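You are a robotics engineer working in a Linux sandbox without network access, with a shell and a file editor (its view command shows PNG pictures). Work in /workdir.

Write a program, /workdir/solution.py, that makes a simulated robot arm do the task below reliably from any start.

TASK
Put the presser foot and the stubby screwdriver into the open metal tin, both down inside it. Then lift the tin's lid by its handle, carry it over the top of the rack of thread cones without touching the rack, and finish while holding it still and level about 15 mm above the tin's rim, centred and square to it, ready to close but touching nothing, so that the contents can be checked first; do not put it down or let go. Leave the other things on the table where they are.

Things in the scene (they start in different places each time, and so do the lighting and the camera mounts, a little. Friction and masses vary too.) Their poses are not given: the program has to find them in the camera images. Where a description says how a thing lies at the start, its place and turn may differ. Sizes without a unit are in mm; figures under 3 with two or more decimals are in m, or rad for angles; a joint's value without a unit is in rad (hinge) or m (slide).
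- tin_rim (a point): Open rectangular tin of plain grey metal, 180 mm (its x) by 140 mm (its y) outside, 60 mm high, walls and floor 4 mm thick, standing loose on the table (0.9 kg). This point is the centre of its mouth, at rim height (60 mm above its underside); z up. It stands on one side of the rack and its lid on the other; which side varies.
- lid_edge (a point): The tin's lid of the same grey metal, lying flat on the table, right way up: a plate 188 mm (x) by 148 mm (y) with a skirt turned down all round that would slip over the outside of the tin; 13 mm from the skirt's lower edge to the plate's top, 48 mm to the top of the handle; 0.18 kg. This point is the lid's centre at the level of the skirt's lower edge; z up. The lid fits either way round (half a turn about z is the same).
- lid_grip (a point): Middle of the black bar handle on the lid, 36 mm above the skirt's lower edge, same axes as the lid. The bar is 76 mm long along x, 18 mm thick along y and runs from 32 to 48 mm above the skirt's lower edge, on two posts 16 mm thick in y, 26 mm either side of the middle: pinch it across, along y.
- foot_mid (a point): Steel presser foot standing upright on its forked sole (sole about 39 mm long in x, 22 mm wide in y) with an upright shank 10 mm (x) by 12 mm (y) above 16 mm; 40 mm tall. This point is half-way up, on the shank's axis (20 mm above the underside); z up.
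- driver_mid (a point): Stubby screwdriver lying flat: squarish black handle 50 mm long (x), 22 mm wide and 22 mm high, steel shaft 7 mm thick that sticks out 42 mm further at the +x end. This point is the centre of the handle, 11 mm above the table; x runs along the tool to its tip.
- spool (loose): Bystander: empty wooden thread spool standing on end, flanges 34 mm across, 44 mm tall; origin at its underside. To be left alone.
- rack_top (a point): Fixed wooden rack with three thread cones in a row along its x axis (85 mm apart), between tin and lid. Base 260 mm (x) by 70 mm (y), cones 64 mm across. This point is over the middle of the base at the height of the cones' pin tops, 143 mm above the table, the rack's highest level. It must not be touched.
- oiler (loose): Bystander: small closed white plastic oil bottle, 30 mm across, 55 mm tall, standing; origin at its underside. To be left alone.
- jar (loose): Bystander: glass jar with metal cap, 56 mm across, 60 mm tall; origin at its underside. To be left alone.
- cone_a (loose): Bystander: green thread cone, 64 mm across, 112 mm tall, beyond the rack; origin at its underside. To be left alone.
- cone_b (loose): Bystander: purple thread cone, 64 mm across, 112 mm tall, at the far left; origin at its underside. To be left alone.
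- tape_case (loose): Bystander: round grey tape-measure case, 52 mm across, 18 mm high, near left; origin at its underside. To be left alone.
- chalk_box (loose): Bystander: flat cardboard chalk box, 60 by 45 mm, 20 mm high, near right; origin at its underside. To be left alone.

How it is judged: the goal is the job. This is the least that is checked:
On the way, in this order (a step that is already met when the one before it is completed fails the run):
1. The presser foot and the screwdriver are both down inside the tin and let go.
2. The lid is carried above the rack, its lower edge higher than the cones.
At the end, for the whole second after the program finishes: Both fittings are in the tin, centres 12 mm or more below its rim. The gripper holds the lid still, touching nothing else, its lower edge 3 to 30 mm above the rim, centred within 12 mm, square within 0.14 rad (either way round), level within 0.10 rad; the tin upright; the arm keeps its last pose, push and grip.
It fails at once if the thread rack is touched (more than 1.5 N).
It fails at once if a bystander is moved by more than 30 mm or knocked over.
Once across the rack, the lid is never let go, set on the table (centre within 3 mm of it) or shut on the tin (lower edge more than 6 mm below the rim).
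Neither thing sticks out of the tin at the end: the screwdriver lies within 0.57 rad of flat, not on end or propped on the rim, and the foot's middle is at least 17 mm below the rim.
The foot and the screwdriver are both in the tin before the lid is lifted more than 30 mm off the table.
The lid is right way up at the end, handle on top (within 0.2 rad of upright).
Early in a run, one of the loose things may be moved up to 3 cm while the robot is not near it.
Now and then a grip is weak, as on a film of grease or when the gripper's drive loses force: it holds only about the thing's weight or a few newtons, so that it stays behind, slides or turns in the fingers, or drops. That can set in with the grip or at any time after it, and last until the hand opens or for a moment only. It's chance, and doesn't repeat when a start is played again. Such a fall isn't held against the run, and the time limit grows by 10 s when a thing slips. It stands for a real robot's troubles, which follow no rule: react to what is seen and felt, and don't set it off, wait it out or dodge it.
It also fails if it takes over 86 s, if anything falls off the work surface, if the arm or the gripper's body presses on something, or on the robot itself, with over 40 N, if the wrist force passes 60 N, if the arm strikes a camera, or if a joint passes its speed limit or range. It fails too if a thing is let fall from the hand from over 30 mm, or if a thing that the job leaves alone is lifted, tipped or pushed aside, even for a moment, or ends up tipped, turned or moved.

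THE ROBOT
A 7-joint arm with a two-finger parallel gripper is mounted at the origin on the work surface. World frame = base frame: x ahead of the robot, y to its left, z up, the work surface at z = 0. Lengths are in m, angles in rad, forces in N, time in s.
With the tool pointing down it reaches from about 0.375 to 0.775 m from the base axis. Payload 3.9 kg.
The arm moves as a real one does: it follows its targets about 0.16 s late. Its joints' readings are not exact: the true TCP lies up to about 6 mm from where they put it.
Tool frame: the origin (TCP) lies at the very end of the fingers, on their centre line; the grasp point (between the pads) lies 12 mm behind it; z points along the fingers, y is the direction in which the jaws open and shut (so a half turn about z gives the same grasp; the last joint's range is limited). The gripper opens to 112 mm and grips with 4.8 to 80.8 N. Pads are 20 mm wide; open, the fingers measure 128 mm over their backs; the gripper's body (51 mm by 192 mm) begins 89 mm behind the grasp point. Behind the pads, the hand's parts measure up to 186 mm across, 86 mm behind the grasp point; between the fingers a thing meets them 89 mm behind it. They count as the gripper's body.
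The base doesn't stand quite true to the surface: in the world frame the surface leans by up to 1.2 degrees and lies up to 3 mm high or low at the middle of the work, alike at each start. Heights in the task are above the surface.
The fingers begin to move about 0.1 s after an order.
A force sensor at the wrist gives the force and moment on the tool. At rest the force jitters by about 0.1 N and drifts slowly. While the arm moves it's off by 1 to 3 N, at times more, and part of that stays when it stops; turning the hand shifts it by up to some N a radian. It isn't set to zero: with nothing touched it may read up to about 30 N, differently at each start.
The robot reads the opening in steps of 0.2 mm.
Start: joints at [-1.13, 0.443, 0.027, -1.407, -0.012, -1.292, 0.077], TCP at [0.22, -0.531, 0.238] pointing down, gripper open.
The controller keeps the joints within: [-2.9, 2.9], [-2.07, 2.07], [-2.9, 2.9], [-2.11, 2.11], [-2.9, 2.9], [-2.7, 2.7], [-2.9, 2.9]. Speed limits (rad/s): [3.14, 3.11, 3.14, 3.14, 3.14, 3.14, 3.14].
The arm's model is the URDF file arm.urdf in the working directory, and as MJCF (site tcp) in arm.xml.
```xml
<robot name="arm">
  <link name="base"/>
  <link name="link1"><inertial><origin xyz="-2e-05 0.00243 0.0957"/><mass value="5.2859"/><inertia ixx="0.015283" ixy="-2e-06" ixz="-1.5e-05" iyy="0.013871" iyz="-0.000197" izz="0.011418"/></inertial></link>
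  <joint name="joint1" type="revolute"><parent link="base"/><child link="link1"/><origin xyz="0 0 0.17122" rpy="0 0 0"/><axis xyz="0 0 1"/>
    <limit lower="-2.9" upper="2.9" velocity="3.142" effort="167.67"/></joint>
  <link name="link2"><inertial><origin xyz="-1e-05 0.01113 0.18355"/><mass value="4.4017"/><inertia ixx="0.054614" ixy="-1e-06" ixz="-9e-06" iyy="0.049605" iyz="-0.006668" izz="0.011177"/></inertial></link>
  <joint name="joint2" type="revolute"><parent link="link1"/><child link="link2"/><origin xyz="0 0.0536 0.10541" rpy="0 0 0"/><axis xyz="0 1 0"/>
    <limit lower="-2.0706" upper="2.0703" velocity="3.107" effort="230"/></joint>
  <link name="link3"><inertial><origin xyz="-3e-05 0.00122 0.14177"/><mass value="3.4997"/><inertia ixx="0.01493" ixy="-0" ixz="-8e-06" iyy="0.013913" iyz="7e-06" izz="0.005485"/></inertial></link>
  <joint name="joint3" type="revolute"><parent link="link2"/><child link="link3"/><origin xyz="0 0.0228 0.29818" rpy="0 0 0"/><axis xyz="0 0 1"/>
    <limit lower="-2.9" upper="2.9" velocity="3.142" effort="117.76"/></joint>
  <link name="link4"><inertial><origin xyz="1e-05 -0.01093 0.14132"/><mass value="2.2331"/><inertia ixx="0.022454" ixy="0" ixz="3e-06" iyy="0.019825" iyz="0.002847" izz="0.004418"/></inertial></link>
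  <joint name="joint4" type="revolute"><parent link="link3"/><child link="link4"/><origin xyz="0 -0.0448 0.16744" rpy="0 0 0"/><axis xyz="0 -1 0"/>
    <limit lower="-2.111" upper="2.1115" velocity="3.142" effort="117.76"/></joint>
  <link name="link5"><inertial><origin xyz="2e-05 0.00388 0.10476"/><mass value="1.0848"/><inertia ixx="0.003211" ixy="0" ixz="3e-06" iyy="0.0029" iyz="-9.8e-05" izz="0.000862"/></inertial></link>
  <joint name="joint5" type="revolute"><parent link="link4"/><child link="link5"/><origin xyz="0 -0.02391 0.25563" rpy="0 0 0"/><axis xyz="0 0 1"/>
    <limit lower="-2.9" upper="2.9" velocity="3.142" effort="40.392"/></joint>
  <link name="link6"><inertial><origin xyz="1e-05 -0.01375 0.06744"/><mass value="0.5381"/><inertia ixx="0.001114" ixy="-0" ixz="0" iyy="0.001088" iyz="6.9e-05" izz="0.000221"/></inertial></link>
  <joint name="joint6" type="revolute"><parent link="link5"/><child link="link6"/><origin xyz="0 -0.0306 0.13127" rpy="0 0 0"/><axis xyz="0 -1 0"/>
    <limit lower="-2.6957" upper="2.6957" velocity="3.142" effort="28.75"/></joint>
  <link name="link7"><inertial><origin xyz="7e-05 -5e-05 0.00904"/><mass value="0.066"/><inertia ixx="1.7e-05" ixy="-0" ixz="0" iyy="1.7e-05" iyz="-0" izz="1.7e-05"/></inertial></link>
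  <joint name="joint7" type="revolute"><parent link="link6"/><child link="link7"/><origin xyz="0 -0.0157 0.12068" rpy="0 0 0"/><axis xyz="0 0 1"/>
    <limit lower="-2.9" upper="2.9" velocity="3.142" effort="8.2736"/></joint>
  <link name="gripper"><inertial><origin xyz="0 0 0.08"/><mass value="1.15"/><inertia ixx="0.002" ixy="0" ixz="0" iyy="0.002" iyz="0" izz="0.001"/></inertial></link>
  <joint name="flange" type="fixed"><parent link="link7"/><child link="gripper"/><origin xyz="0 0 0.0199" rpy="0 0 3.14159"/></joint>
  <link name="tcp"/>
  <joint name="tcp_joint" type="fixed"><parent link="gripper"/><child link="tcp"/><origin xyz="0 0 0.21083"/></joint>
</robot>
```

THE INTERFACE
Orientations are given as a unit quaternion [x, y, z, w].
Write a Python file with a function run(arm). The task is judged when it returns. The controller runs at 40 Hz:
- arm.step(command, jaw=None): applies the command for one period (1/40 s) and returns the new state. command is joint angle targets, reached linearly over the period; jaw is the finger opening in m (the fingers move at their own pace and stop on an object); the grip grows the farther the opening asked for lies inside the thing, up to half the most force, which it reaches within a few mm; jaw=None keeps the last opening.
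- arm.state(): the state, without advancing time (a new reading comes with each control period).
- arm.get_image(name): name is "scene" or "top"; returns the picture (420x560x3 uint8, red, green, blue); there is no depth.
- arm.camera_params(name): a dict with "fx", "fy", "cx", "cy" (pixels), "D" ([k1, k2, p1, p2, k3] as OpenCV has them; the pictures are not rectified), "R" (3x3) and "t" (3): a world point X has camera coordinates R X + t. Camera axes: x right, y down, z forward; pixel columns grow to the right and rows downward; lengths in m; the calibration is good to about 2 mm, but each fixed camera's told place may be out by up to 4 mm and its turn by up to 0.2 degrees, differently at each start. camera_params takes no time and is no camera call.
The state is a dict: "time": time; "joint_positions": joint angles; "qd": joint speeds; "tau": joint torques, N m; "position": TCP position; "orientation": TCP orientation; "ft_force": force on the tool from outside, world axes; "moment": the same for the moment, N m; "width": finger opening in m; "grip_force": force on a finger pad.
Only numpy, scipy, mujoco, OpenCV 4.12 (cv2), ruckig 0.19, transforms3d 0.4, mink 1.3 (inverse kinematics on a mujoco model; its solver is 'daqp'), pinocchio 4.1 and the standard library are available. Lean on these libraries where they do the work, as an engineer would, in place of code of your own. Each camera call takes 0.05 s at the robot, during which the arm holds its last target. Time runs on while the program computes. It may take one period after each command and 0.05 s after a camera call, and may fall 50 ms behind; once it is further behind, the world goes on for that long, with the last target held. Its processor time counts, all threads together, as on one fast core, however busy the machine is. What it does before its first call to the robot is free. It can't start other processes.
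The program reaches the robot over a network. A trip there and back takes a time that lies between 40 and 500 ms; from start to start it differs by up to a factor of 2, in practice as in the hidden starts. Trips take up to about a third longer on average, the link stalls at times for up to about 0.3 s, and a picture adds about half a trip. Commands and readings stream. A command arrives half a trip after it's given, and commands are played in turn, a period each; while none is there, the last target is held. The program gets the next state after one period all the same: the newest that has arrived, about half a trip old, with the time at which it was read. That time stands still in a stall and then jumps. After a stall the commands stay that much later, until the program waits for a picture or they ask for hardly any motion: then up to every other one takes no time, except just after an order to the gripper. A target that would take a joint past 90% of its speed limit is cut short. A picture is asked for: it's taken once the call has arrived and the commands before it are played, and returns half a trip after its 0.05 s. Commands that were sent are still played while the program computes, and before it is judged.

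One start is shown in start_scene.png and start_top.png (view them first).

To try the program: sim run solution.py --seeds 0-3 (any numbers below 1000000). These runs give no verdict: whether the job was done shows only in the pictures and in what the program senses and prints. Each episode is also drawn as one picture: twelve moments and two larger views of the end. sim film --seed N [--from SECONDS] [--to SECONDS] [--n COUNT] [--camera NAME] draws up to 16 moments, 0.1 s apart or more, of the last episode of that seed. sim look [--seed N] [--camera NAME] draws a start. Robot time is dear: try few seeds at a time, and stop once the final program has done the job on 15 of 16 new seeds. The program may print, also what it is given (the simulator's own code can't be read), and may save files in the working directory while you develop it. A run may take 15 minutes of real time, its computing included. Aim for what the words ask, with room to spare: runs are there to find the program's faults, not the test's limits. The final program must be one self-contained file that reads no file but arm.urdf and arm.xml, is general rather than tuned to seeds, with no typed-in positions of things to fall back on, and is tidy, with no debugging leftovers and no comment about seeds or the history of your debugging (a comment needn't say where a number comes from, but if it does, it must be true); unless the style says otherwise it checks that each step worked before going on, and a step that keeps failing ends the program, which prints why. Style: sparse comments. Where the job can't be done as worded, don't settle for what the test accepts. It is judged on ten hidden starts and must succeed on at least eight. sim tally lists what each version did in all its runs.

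View /workdir/start_scene.png

View /workdir/start_top.png

```bash
cd /workdir; ls -la; cat arm.xml; sim --help; nproc; python -V
```

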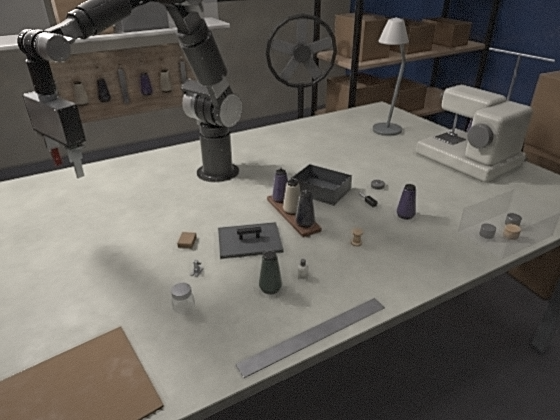

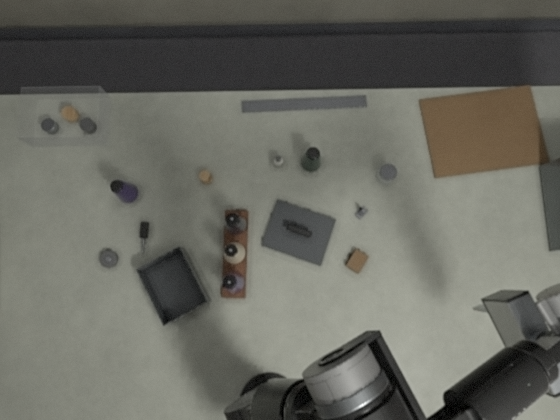

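```text
total 636
drwxr-xr-x  3 agent agent   4096 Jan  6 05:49 .
drwxr-xr-x 23 root  root    4096 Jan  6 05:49 ..
-rw-r--r--  1 agent agent   3468 Jan  1  1970 arm.urdf
-rw-r--r--  1 agent agent   2406 Jan  1  1970 arm.xml
drwxr-xr-x  2 agent agent   4096 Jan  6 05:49 pics
-rw-r--r--  1 agent agent 346224 Jan  1  1970 start_scene.png
-rw-r--r--  1 agent agent 278570 Jan  1  1970 start_top.png
<mujoco model="arm">
  <compiler angle="radian" eulerseq="XYZ"/>
  <worldbody>
    <body name="link1" pos="0 0 0.17122" euler="0 0 0">
      <joint name="joint1" axis="0 0 1" range="-2.9 2.9" armature="4.43"/>
      <inertial pos="-2e-05 0.00243 0.0957" mass="5.2859" fullinertia="0.015283 0.013871 0.011418 -2e-06 -1.5e-05 -0.000197"/>
      <body name="link2" pos="0 0.0536 0.10541" euler="0 0 0">
        <joint name="joint2" axis="0 1 0" range="-2.0706 2.0703" armature="7.36"/>
        <inertial pos="-1e-05 0.01113 0.18355" mass="4.4017" fullinertia="0.054614 0.049605 0.011177 -1e-06 -9e-06 -0.006668"/>
        <body name="link3" pos="0 0.0228 0.29818" euler="0 0 0">
          <joint name="joint3" axis="0 0 1" range="-2.9 2.9" armature="2.54"/>
          <inertial pos="-3e-05 0.00122 0.14177" mass="3.4997" fullinertia="0.01493 0.013913 0.005485 -0 -8e-06 7e-06"/>
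          <body name="link4" pos="0 -0.0448 0.16744" euler="0 0 0">
            <joint name="joint4" axis="0 -1 0" range="-2.111 2.1115" armature="1.55"/>
            <inertial pos="1e-05 -0.01093 0.14132" mass="2.2331" fullinertia="0.022454 0.019825 0.004418 0 3e-06 0.002847"/>
            <body name="link5" pos="0 -0.02391 0.25563" euler="0 0 0">
              <joint name="joint5" axis="0 0 1" range="-2.9 2.9" armature="0.265"/>
              <inertial pos="2e-05 0.00388 0.10476" mass="1.0848" fullinertia="0.003211 0.0029 0.000862 0 3e-06 -9.8e-05"/>
              <body name="link6" pos="0 -0.0306 0.13127" euler="0 0 0">
                <joint name="joint6" axis="0 -1 0" range="-2.6957 2.6957" armature="0.163"/>
                <inertial pos="1e-05 -0.01375 0.06744" mass="0.5381" fullinertia="0.001114 0.001088 0.000221 -0 0 6.9e-05"/>
                <body name="link7" pos="0 -0.0157 0.12068" euler="0 0 0">
                  <joint name="joint7" axis="0 0 1" range="-2.9 2.9" armature="0.0205"/>
                  <inertial pos="7e-05 -5e-05 0.00904" mass="0.066" fullinertia="1.7e-05 1.7e-05 1.7e-05 -0 0 -0"/>
                  <body name="gripper" pos="0 0 0.0199" euler="0 0 3.14159">
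                    <inertial pos="0 0 0.080" mass="1.15" diaginertia="0.002 0.002 0.001"/>
                    <site name="tcp" pos="0 0 0.21083"/>
                  </body>
                </body>
              </body>
            </body>
          </body>
        </body>
      </body>
    </body>
  </worldbody>
</mujoco>usage: sim [-h] {run,look,film,tally} ...

positional arguments:
  {run,look,film,tally}

options:
  -h, --help            show this help message and exit
4
Python 3.13.15
```

```bash
cd /workdir; for c in run look film tally; do sim $c --help; done; ls pics; time sim look --seed 1; sim look --seed 1 --camera top; ls pics
```

```text
usage: sim run [-h] [--seeds SEEDS] [--film] program

positional arguments:
  program

options:
  -h, --help     show this help message and exit
  --seeds SEEDS
  --film
usage: sim look [-h] [--seed SEED] [--camera CAMERA]

options:
  -h, --help       show this help message and exit
  --seed SEED
  --camera CAMERA
usage: sim film [-h] [--seed SEED] [--from START] [--to STOP] [--n N]
                [--camera CAMERA]

options:
  -h, --help       show this help message and exit
  --seed SEED
  --from START
  --to STOP
  --n N
  --camera CAMERA
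usage: sim tally [-h] [program]

positional arguments:
  program

options:
  -h, --help  show this help message and exit
picture: /workdir/pics/look_1.png
picture: /workdir/pics/look_2.png
look_1.png
look_2.png

real	0m2.602s
user	0m0.033s
sys	0m0.004s
```

```bash
cd /workdir; mkdir -p data; cat > cap.py <<'E'
import numpy as np, pickle, time, os
def run(arm):
    s=arm.state(); print(s)
    d={'cam':{n:arm.camera_params(n) for n in('scene','top')},'img':{'scene':[],'top':[]},'state':s}
    for i in range(3):
        for n in('scene','top'):
            d['img'][n].append(arm.get_image(n)); print(n,arm.state()['time'])
    print(d['cam'])
    k=len([f for f in os.listdir('/workdir/data') if f.startswith('cap')])
    pickle.dump(d,open('/workdir/data/cap%d_%d.pkl'%(k,os.getpid()),'wb'))
E
time sim run cap.py --seeds 0-3; ls data pics
```

View /workdir/pics/look_1.png

View /workdir/pics/look_2.png

```text
seed 0: ran (2.29 s)
  peaks (forces smoothed over 0.04 s; joint_speed as a share of its limit): {'wrist_N': 0.02, 'joint_speed': 0.0}
  printed:
    {'time': 0.0, 'joint_positions': array([-1.13011193,  0.44352219,  0.02748379, -1.40802411, -0.01210423,
           -1.29160104,  0.07700506]), 'qd': array([-0.00071738, -0.0002068 , -0.00083011,  0.00074881,  0.00052209,
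            0.00102787, -0.0001769 ]), 'tau': array([ 2.19994859e-01, -4.10274374e+01, -1.38695768e+00,  1.29645093e+01,
           -6.95255400e-01, -2.46669175e-02,  4.00462469e-02]), 'position': array([ 0.21947085, -0.53107254,  0.23783295]), 'orientation': array([ 8.31235482e-01, -5.55920034e-01, -5.65273133e-04, -4.10888106e-04]), 'ft_force': array([  4.98276977,   9.70181   , -16.25850038]), 'moment': array([ 0.30803131, -0.01736288,  0.08285661]), 'grip_force': 0.0, 'width': 0.112169}
    scene 0.125
    top 0.2667
    scene 0.4583
    top 0.6
    scene 0.8
    top 0.9583
    {'scene': {'fx': 436.1322918633832, 'fy': 436.1322918633832, 'cx': 277.2480061079248, 'cy': 202.16303649177297, 'D': array([0.00624222, 0.        , 0.        , 0.        , 0.        ]), 'R': array([[ 0.48384638,  0.87515068, -0.00199295],
           [ 0.48144459, -0.26807759, -0.8344732 ],
           [-0.73082405,  0.40279734, -0.55104493]]), 't': array([-0.24870412, -0.17205483,  1.75250765])}, 'top': {'fx': 431.08271672044367, 'fy': 431.08271672044367, 'cx': 273.5704844217741, 'cy': 205.786899480307, 'D': array([0.00303886, 0.        , 0.        , 0.        , 0.        ]), 'R': array([[-0.0058627 , -0.99997773,  0.00318939],
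           [-0.98682085,  0.00526973, -0.16173078],
           [ 0.16171037, -0.00409553, -0.98682976]]), 't': array([-0.02105169,  0.55053027,  1.21412137])}}
seed 1: ran (2.48 s)
  peaks (forces smoothed over 0.04 s; joint_speed as a share of its limit): {'wrist_N': 0.02, 'joint_speed': 0.0}
  printed:
    {'time': 0.0, 'joint_positions': array([-1.13010875,  0.4435251 ,  0.02747936, -1.40802727, -0.01210333,
           -1.29159263,  0.07699878]), 'qd': array([-6.07613836e-04,  7.19681042e-05,  6.02011235e-04,  1.39818322e-03,
            6.16316923e-04,  4.58091274e-04,  3.81502620e-05]), 'tau': array([ 2.25837921e-01, -4.09839595e+01, -1.36605626e+00,  1.30162649e+01,
           -6.56525810e-01, -7.96834546e-03,  3.93654994e-02]), 'position': array([ 0.21947113, -0.53107356,  0.23783025]), 'orientation': array([ 8.31236941e-01, -5.55917855e-01, -5.64510709e-04, -4.09919339e-04]), 'ft_force': array([ 1.47927422, -9.1599477 , -4.19007097]), 'moment': array([ 0.02302388, -0.00645034,  0.01208914]), 'grip_force': 0.0, 'width': 0.112169}
    scene 0.1417
    top 0.3167
    scene 0.5333
    top 0.7333
    scene 0.925
    top 1.1417
    {'scene': {'fx': 436.1322918633832, 'fy': 436.1322918633832, 'cx': 277.2480061079248, 'cy': 202.16303649177297, 'D': array([0.00624222, 0.        , 0.        , 0.        , 0.        ]), 'R': array([[ 0.50155974,  0.86512005,  0.00226509],
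           [ 0.45766956, -0.26311365, -0.84929958],
           [-0.73415012,  0.42701114, -0.52790632]]), 't': array([-0.26550209, -0.15943227,  1.74273399])}, 'top': {'fx': 431.08271672044367, 'fy': 431.08271672044367, 'cx': 273.5704844217741, 'cy': 205.786899480307, 'D': array([0.00303886, 0.        , 0.        , 0.        , 0.        ]), 'R': array([[-0.01996538, -0.99979928, -0.00167004],
           [-0.98532301,  0.01995947, -0.16952931],
           [ 0.16952862, -0.00173919, -0.98552373]]), 't': array([-3.13174390e-04,  5.49369675e-01,  1.23473799e+00])}}
seed 2: ran (2.44 s)
  peaks (forces smoothed over 0.04 s; joint_speed as a share of its limit): {'wrist_N': 0.02, 'joint_speed': 0.0}
  printed:
    {'time': 0.0, 'joint_positions': array([-1.13010447,  0.44352521,  0.0274814 , -1.4080244 , -0.01210679,
           -1.29159008,  0.0770009 ]), 'qd': array([ 5.01181261e-04,  3.71462983e-04,  2.41396641e-04,  2.01570486e-04,
            5.23653270e-04,  7.50818703e-05, -1.93883324e-04]), 'tau': array([ 2.19210500e-01, -4.10238673e+01, -1.43103746e+00,  1.29640351e+01,
           -6.83344157e-01, -2.17161321e-02, -6.98201088e-03]), 'position': array([ 0.21947443, -0.53107487,  0.23783132]), 'orientation': array([ 8.31238312e-01, -5.55915808e-01, -5.62789654e-04, -4.07540347e-04]), 'ft_force': array([ -0.37143193,  -3.56374229, -13.92890143]), 'moment': array([ 0.09026241, -0.20456425,  0.04912332]), 'grip_force': 0.0, 'width': 0.112169}
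    scene 0.225
    top 0.4
    scene 0.575
    top 0.75
    scene 0.925
    top 1.1
    {'scene': {'fx': 436.1322918633832, 'fy': 436.1322918633832, 'cx': 277.2480061079248, 'cy': 202.16303649177297, 'D': array([0.00624222, 0.        , 0.        , 0.        , 0.        ]), 'R': array([[ 0.48109499,  0.8762782 , -0.02615578],
           [ 0.47023208, -0.2831177 , -0.83589842],
           [-0.73988473,  0.38984725, -0.54826063]]), 't': array([-0.23800533, -0.18071663,  1.76285034])}, 'top': {'fx': 431.08271672044367, 'fy': 431.08271672044367, 'cx': 273.5704844217741, 'cy': 205.786899480307, 'D': array([0.00303886, 0.        , 0.        , 0.        , 0.        ]), 'R': array([[ 0.01497132, -0.99949163,  0.02814845],
           [-0.98624604, -0.01939561, -0.16414188],
           [ 0.16460439, -0.02530388, -0.98603504]]), 't': array([-0.03329261,  0.55266226,  1.23860952])}}
seed 3: ran (2.56 s)
  peaks (forces smoothed over 0.04 s; joint_speed as a share of its limit): {'wrist_N': 0.02, 'joint_speed': 0.0}
  printed:
    {'time': 0.0, 'joint_positions': array([-1.13010756,  0.44352464,  0.02747823, -1.40802476, -0.01209905,
           -1.29159431,  0.0770019 ]), 'qd': array([ 0.00010936,  0.00051961, -0.00035658,  0.00037634,  0.00015998,
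           -0.00056841, -0.00029177]), 'tau': array([ 2.63351934e-01, -4.10053007e+01, -1.40833811e+00,  1.29243287e+01,
           -6.84474504e-01,  3.51955079e-03,  4.84395298e-02]), 'position': array([ 0.21947268, -0.53107328,  0.23783131]), 'orientation': array([ 8.31235785e-01, -5.55919583e-01, -5.63069484e-04, -4.11175565e-04]), 'ft_force': array([ 4.55222805, -0.06815251,  0.32775552]), 'moment': array([-0.00494472, -0.061035  ,  0.03329802]), 'grip_force': 0.0, 'width': 0.112169}
    scene 0.15
    top 0.3667
    scene 0.575
    top 0.7833
    scene 0.9917
    top 1.2
    {'scene': {'fx': 436.1322918633832, 'fy': 436.1322918633832, 'cx': 277.2480061079248, 'cy': 202.16303649177297, 'D': array([0.00624222, 0.        , 0.        , 0.        , 0.        ]), 'R': array([[ 0.48340528,  0.87533101, -0.01072184],
           [ 0.47553027, -0.27285753, -0.83631318],
           [-0.73497639,  0.39917964, -0.54814716]]), 't': array([-0.2398635 , -0.18560033,  1.76626214])}, 'top': {'fx': 431.08271672044367, 'fy': 431.08271672044367, 'cx': 273.5704844217741, 'cy': 205.786899480307, 'D': array([0.00303886, 0.        , 0.        , 0.        , 0.        ]), 'R': array([[ 0.02305859, -0.99971504, -0.00617519],
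           [-0.99036012, -0.02199807, -0.13675858],
           [ 0.13658376,  0.00926912, -0.99058516]]), 't': array([-0.00820271,  0.53108067,  1.25342853])}}
4 run
data:
cap0_1057.pkl
cap1_1055.pkl
cap2_1060.pkl
cap3_1056.pkl

pics:
look_1.png
look_2.png

real	0m8.865s
user	0m0.040s
sys	0m0.013s
```

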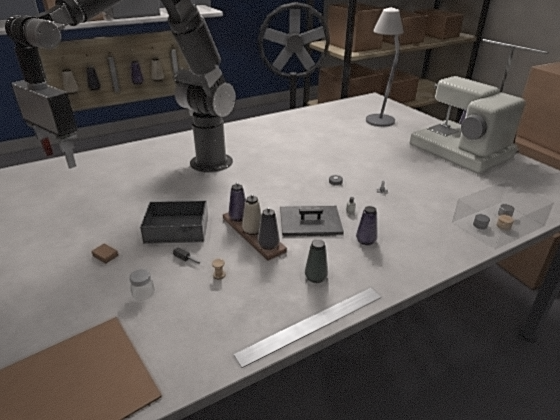

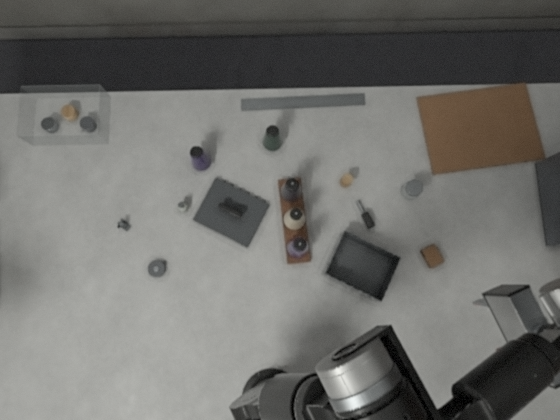

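```bash
cd /workdir; for s in $(seq 4 19); do sim look --seed $s --camera top; sim look --seed $s --camera scene; done >/tmp/looks; 
cat > /tmp/m.py <<'E'
import cv2,numpy as np,pickle,glob
fs=[l.split()[-1] for l in open('/tmp/looks')]
print(cv2.imread(fs[0]).shape)
for k,nm in((0,'top'),(1,'scene')):
    ims=[cv2.imread(f)[110:360,70:490] for f in fs[k::2]]
    cv2.imwrite(f'/tmp/{nm}.png',np.vstack([np.hstack(ims[i*4:i*4+4]) for i in range(4)]))
d=pickle.load(open(sorted(glob.glob('data/cap0*'))[0],'rb'))
for n,(y,x) in (('top',(135,90)),('scene',(150,150))):
    a=np.mean(d['img'][n],0).astype(np.uint8)[y:y+200,x:x+320,::-1]
    cv2.imwrite(f'/tmp/z{n}.png',cv2.resize(a,None,fx=5,fy=5,interpolation=cv2.INTER_CUBIC))
    print(np.std(np.array(d['img'][n],float),0,ddof=1).mean())
E
python /tmp/m.py
```

View /tmp/top.png

View /tmp/scene.png

View /tmp/ztop.png

View /tmp/zscene.png

```text
(420, 560, 3)
1.4518803694281759
2.639634006058242
```

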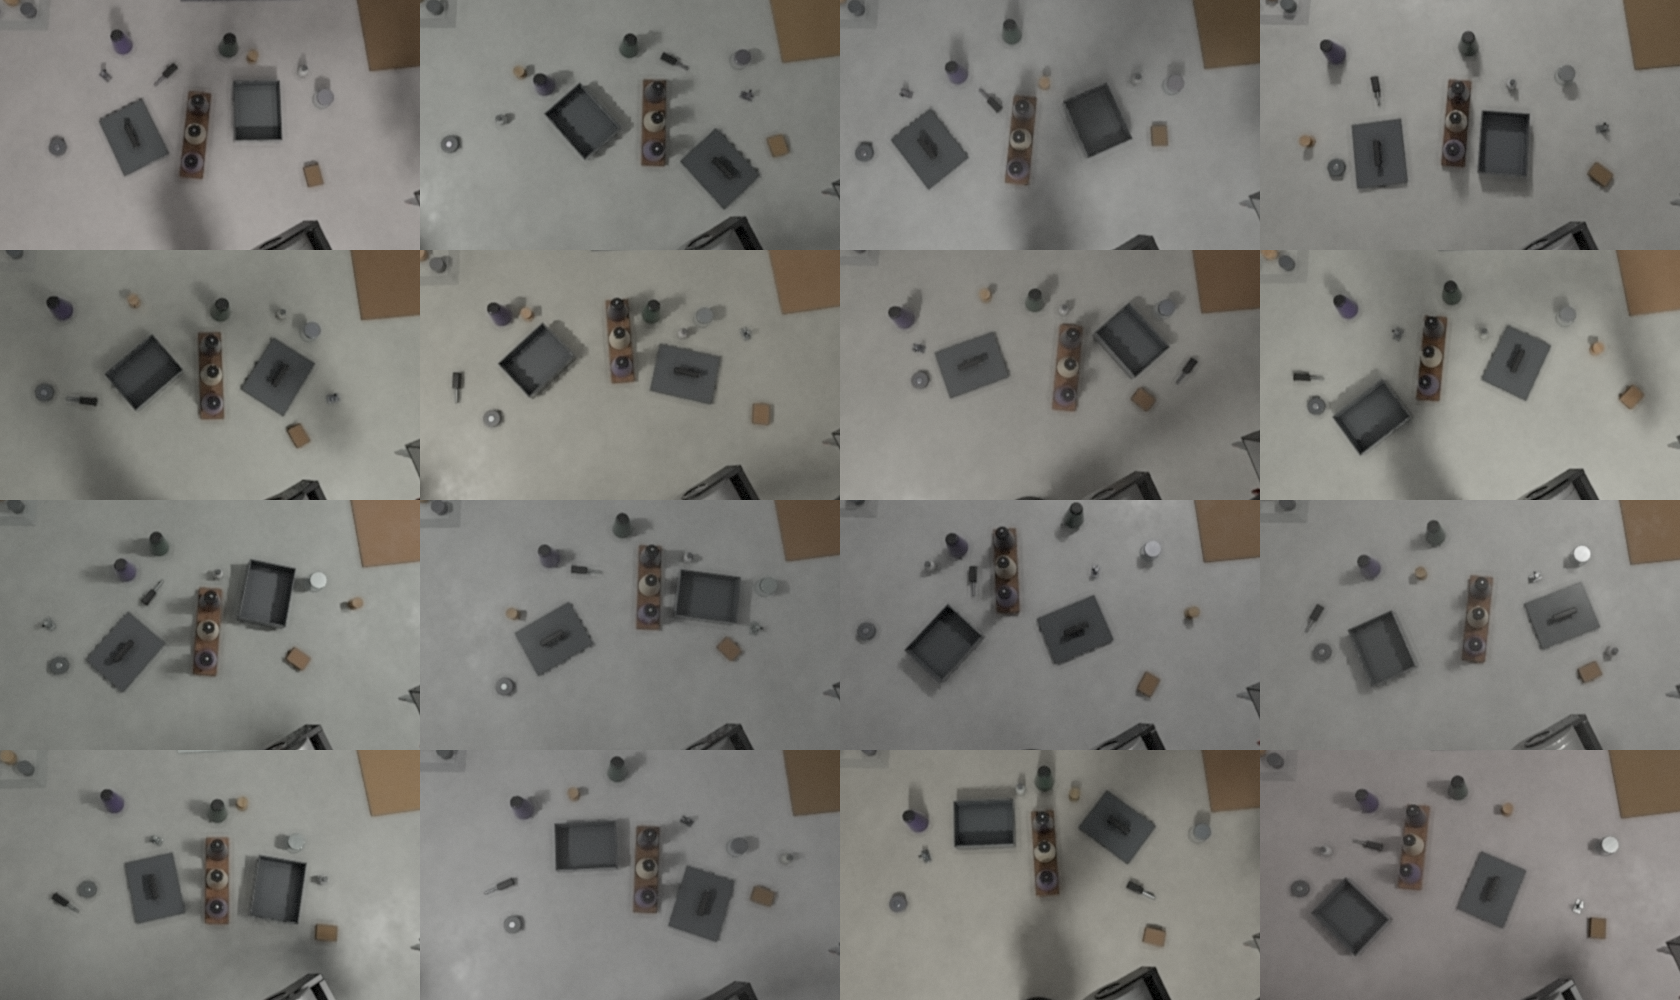

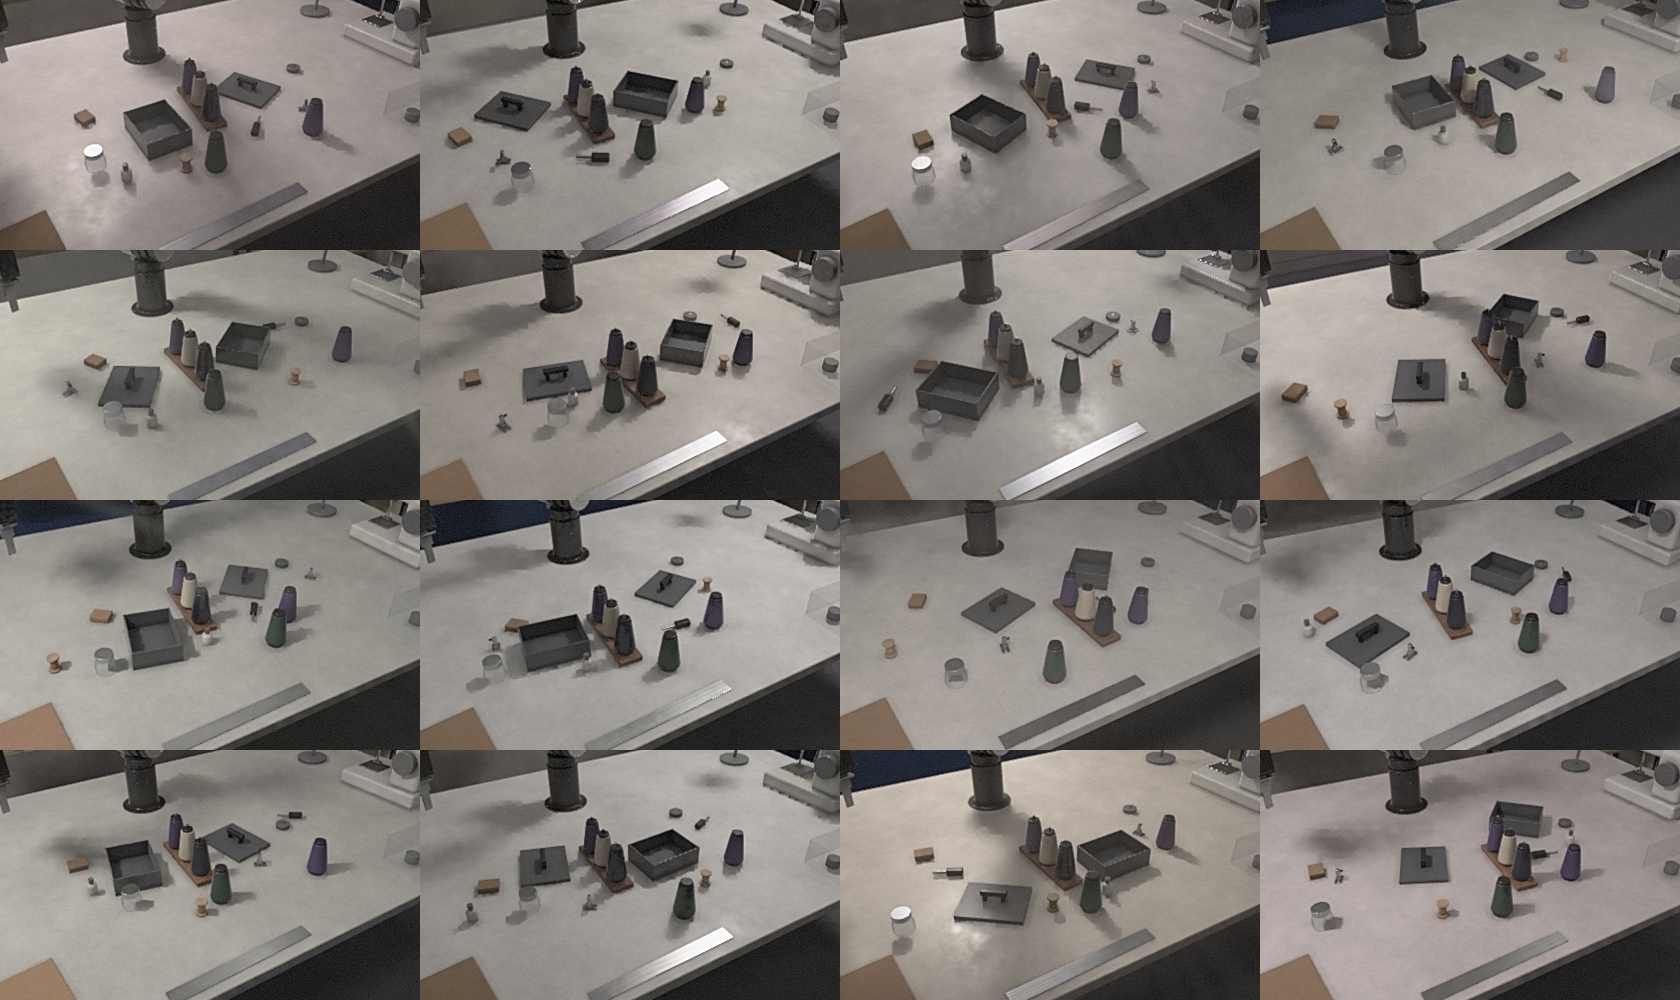

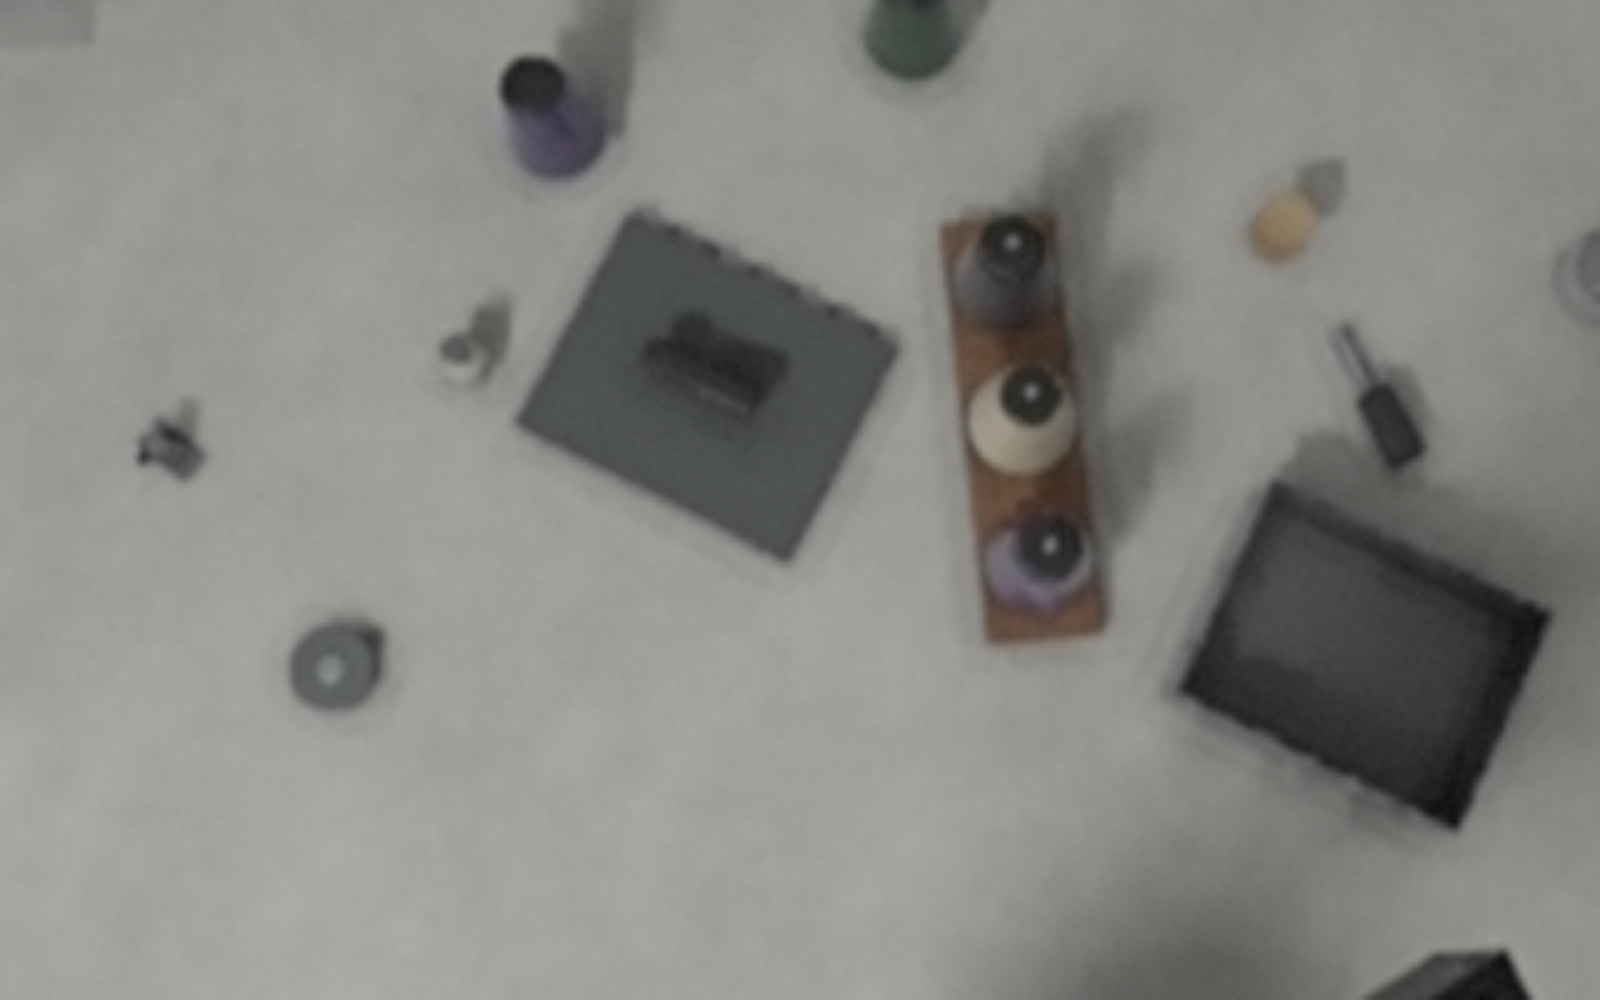

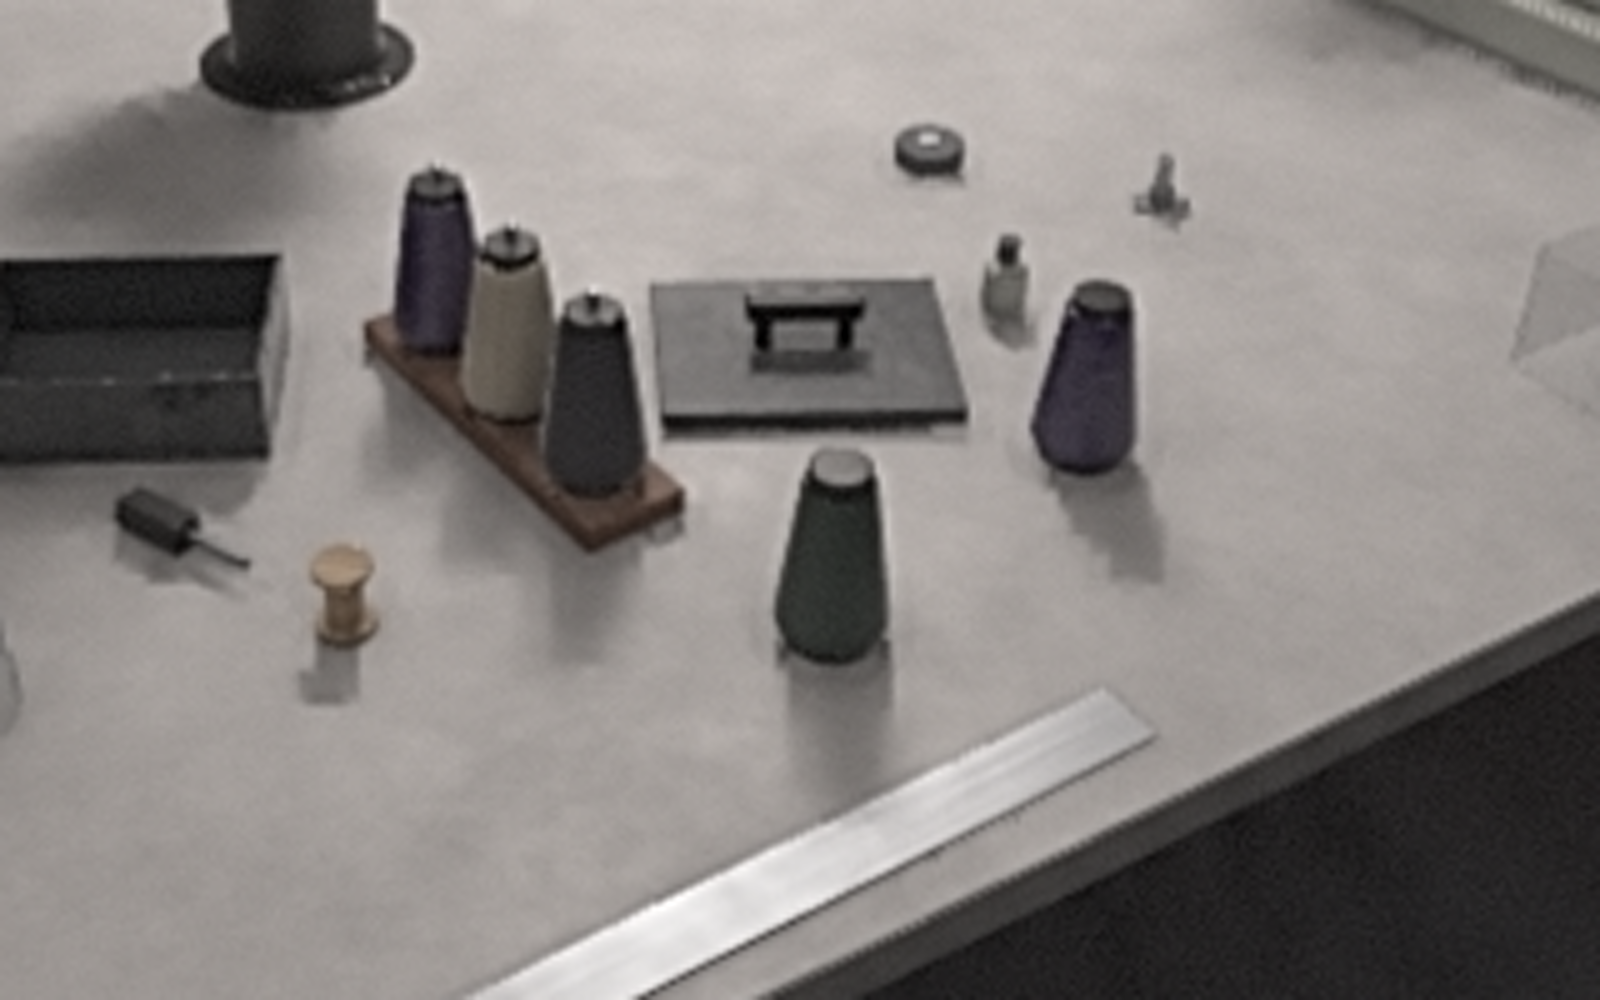

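```bash
cd /workdir; rm data/*; cat > cap.py <<'E'
import numpy as np, pickle, os
def run(arm):
    d={'cam':{n:arm.camera_params(n) for n in('scene','top')},'img':{'scene':[],'top':[]}}
    for i in range(2):
        for n in('scene','top'):
            d['img'][n].append(arm.get_image(n))
    f='/workdir/data/tmp_%d.pkl'%int(np.sum(d['img']['top'][0]))
    pickle.dump(d,open(f,'wb')); print('FILE',f)
E
cat > ren.py <<'E'
import sys,re,os
seed=None
for l in sys.stdin:
    m=re.match(r'seed (\d+)',l)
    if m: seed=int(m[1])
    if 'FILE' in l: os.rename(l.split()[-1],f'/workdir/data/{sys.argv[1]}{seed:03d}.pkl')
    elif len(sys.argv)>2: print(l,end='')
E
sim run cap.py --seeds 0-31 | python ren.py cap; ls data; python -c "
import mujoco,mink;print(mujoco.__version__)"
```

```text
cap000.pkl
cap001.pkl
cap002.pkl
cap003.pkl
cap004.pkl
cap005.pkl
cap006.pkl
cap007.pkl
cap008.pkl
cap009.pkl
cap010.pkl
cap011.pkl
cap012.pkl
cap013.pkl
cap014.pkl
cap015.pkl
cap016.pkl
cap017.pkl
cap018.pkl
cap019.pkl
cap020.pkl
cap021.pkl
cap022.pkl
cap023.pkl
cap024.pkl
cap025.pkl
cap026.pkl
cap027.pkl
cap028.pkl
cap029.pkl
cap030.pkl
cap031.pkl
3.10.0
```

```bash
cd /workdir; cat > /tmp/m.py <<'E'
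import cv2,numpy as np,pickle,glob
ims=[]
for s in list(range(0,4))+list(range(20,32)):
    d=pickle.load(open(f'data/cap{s:03d}.pkl','rb'))
    a=d['img']['top'][0][110:360,70:490,::-1].copy(); cv2.putText(a,str(s),(5,240),0,.6,(0,0,255))
    ims.append(a)
cv2.imwrite('/tmp/top.png',np.vstack([np.hstack(ims[i*4:i*4+4]) for i in range(4)]))
# foot pixel guesses from the first montage
P={4:(105,73),5:(748,96),6:(906,91),7:(1603,130),8:(333,398),9:(746,333),10:(919,348),11:(1397,332),12:(46,625),13:(757,629),14:(1095,572),15:(1535,577),16:(156,840),17:(686,821),18:(925,855),19:(1578,907)}
def ray(c,u):
    r=c['R'].T@np.array([(u[0]-c['cx'])/c['fx'],(u[1]-c['cy'])/c['fy'],1]);o=-c['R'].T@c['t'];return o+r*(0.012-o[2])/r[2]
def pr(c,X):
    p=c['R']@X+c['t'];return p[:2]/p[2]*c['fx']+[c['cx'],c['cy']]
T=[]
for s,(u,v) in P.items():
    d=pickle.load(open(f'data/cap{s:03d}.pkl','rb'))
    X=ray(d['cam']['top'],(u%420+70,v%250+110)); row=[]
    for n in('top','scene'):
        p=pr(d['cam'][n],X); a=cv2.getRectSubPix(np.mean(d['img'][n],0).astype(np.uint8),(28,28),tuple(np.round(p)+.5))
        row.append(cv2.resize(a[...,::-1],None,fx=8,fy=8,interpolation=cv2.INTER_CUBIC))
    T.append(np.hstack(row)); print(s,X.round(3),np.hypot(*X[:2]))
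cv2.imwrite('/tmp/foot.png',np.clip(np.vstack([np.hstack(T[i*4:i*4+4]) for i in range(4)])*1.3,0,255))
E
python /tmp/m.py
```

View /tmp/top.png

View /tmp/foot.png

```text
4 [0.627 0.302 0.012] 0.6963123702615602
5 [ 0.541 -0.401  0.012] 0.6732535617119378
6 [0.568 0.391 0.012] 0.6897126998517333
7 [ 0.461 -0.415  0.012] 0.620161169474612
8 [ 0.405 -0.424  0.012] 0.5866661938998402
9 [ 0.594 -0.396  0.012] 0.7137239967248143
10 [0.514 0.351 0.012] 0.62239297464013
11 [0.598 0.205 0.012] 0.6323658479772319
12 [0.462 0.447 0.012] 0.6423501597448796
13 [ 0.443 -0.414  0.012] 0.6060267475289169
14 [ 0.608 -0.177  0.012] 0.6334999260617032
15 [ 0.602 -0.217  0.012] 0.6403124579087358
16 [0.587 0.142 0.012] 0.6040414198512616
17 [ 0.62  -0.182  0.012] 0.6465939881272489
18 [0.494 0.361 0.012] 0.6123347291694307
19 [ 0.38  -0.366  0.012] 0.5271858499723947
[ WARN:0@0.401] global loadsave.cpp:1063 imwrite_ Unsupported depth image for selected encoder is fallbacked to CV_8U.
```

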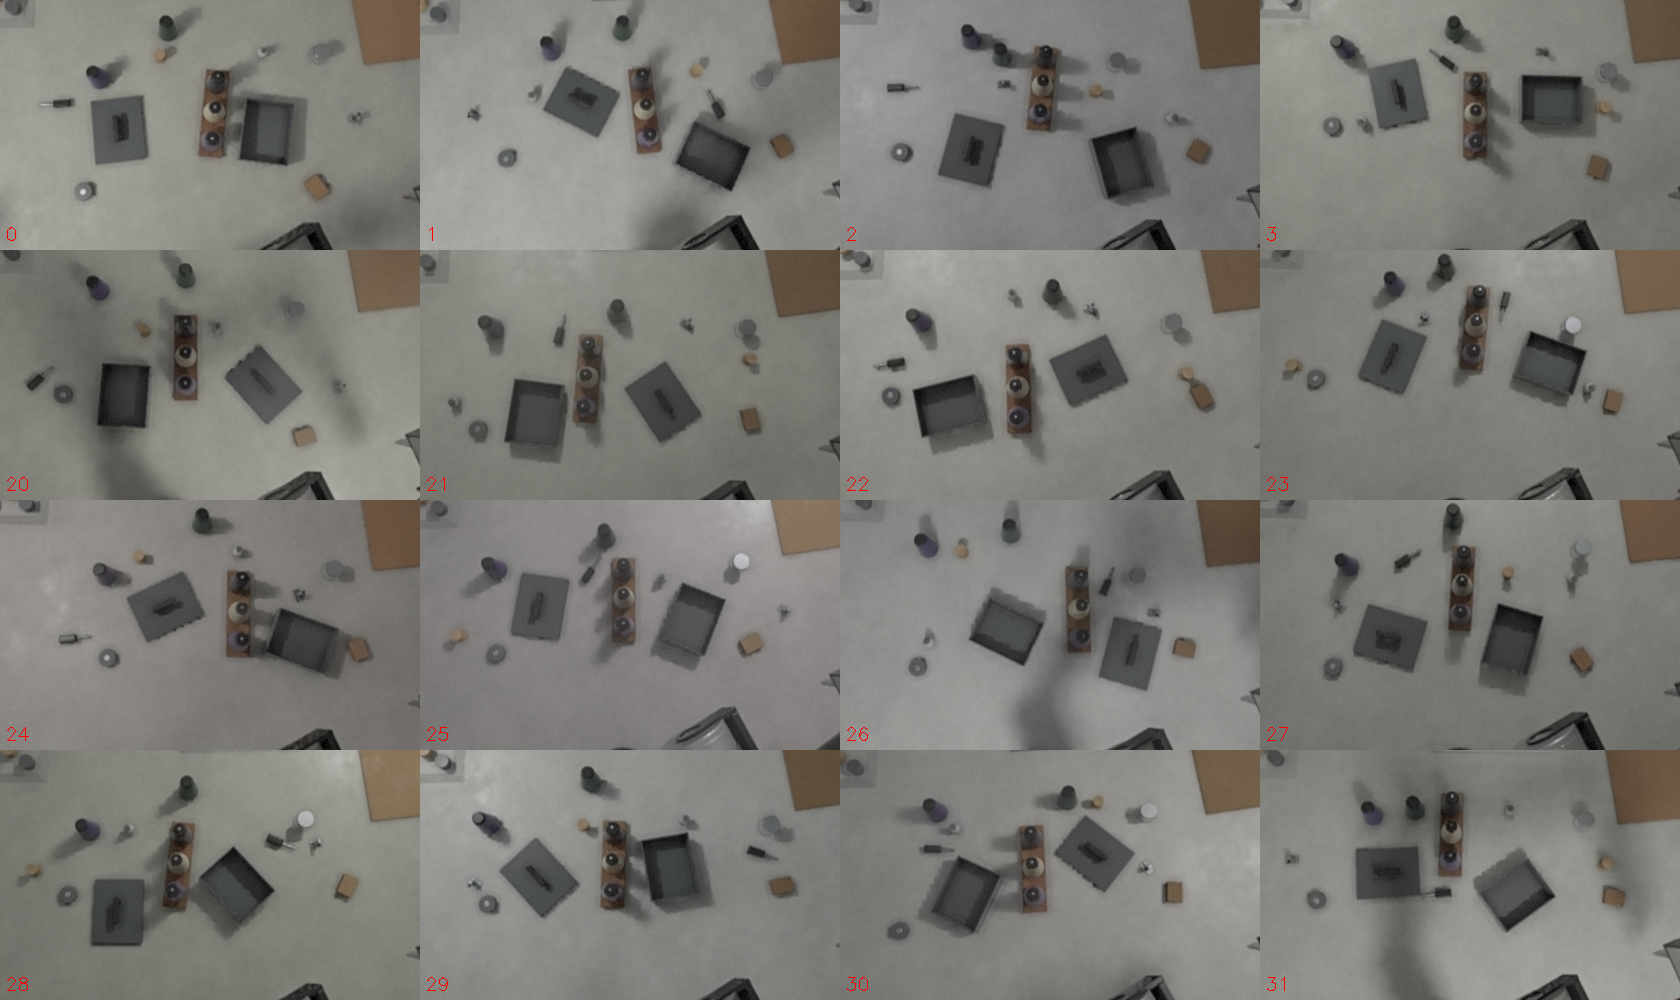

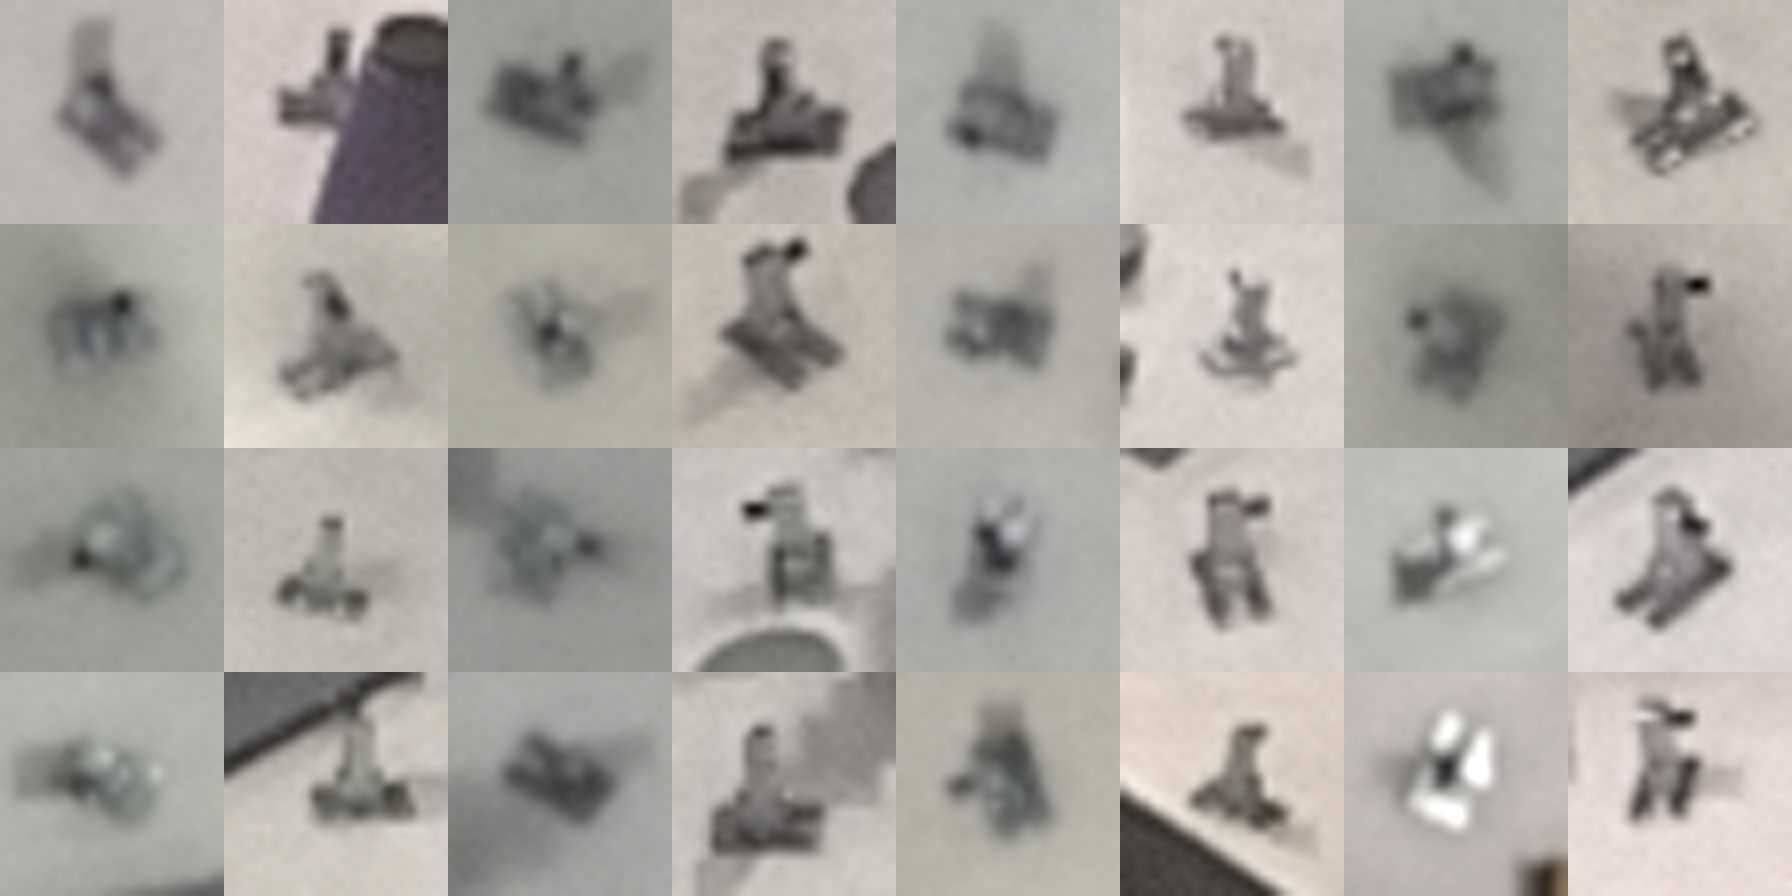

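```bash
cd /workdir; cat > /tmp/m.py <<'E'
import cv2,numpy as np,pickle,glob
ims=[]
for s in (0,7,28):
    d=pickle.load(open(f'data/cap{s:03d}.pkl','rb'));c=d['cam']['top']
    x,y=np.meshgrid(np.arange(.9,.2,-.002),np.arange(.6,-.6,-.002),indexing='ij')
    p=np.stack([x,y,0*x],-1)@c['R'].T+c['t'];u=(p[...,:2]/p[...,2:]*c['fx']+[c['cx'],c['cy']]).astype('f')
    a=cv2.remap(d['img']['top'][0][...,::-1].copy(),u,None,1)
    a[::50]=a[::50]*.5+[0,0,120];a[:,::50]=a[:,::50]*.5+[0,0,120];ims.append(a)
cv2.imwrite('/tmp/top.png',np.hstack(ims))
E
python /tmp/m.py
```

View /tmp/top.png

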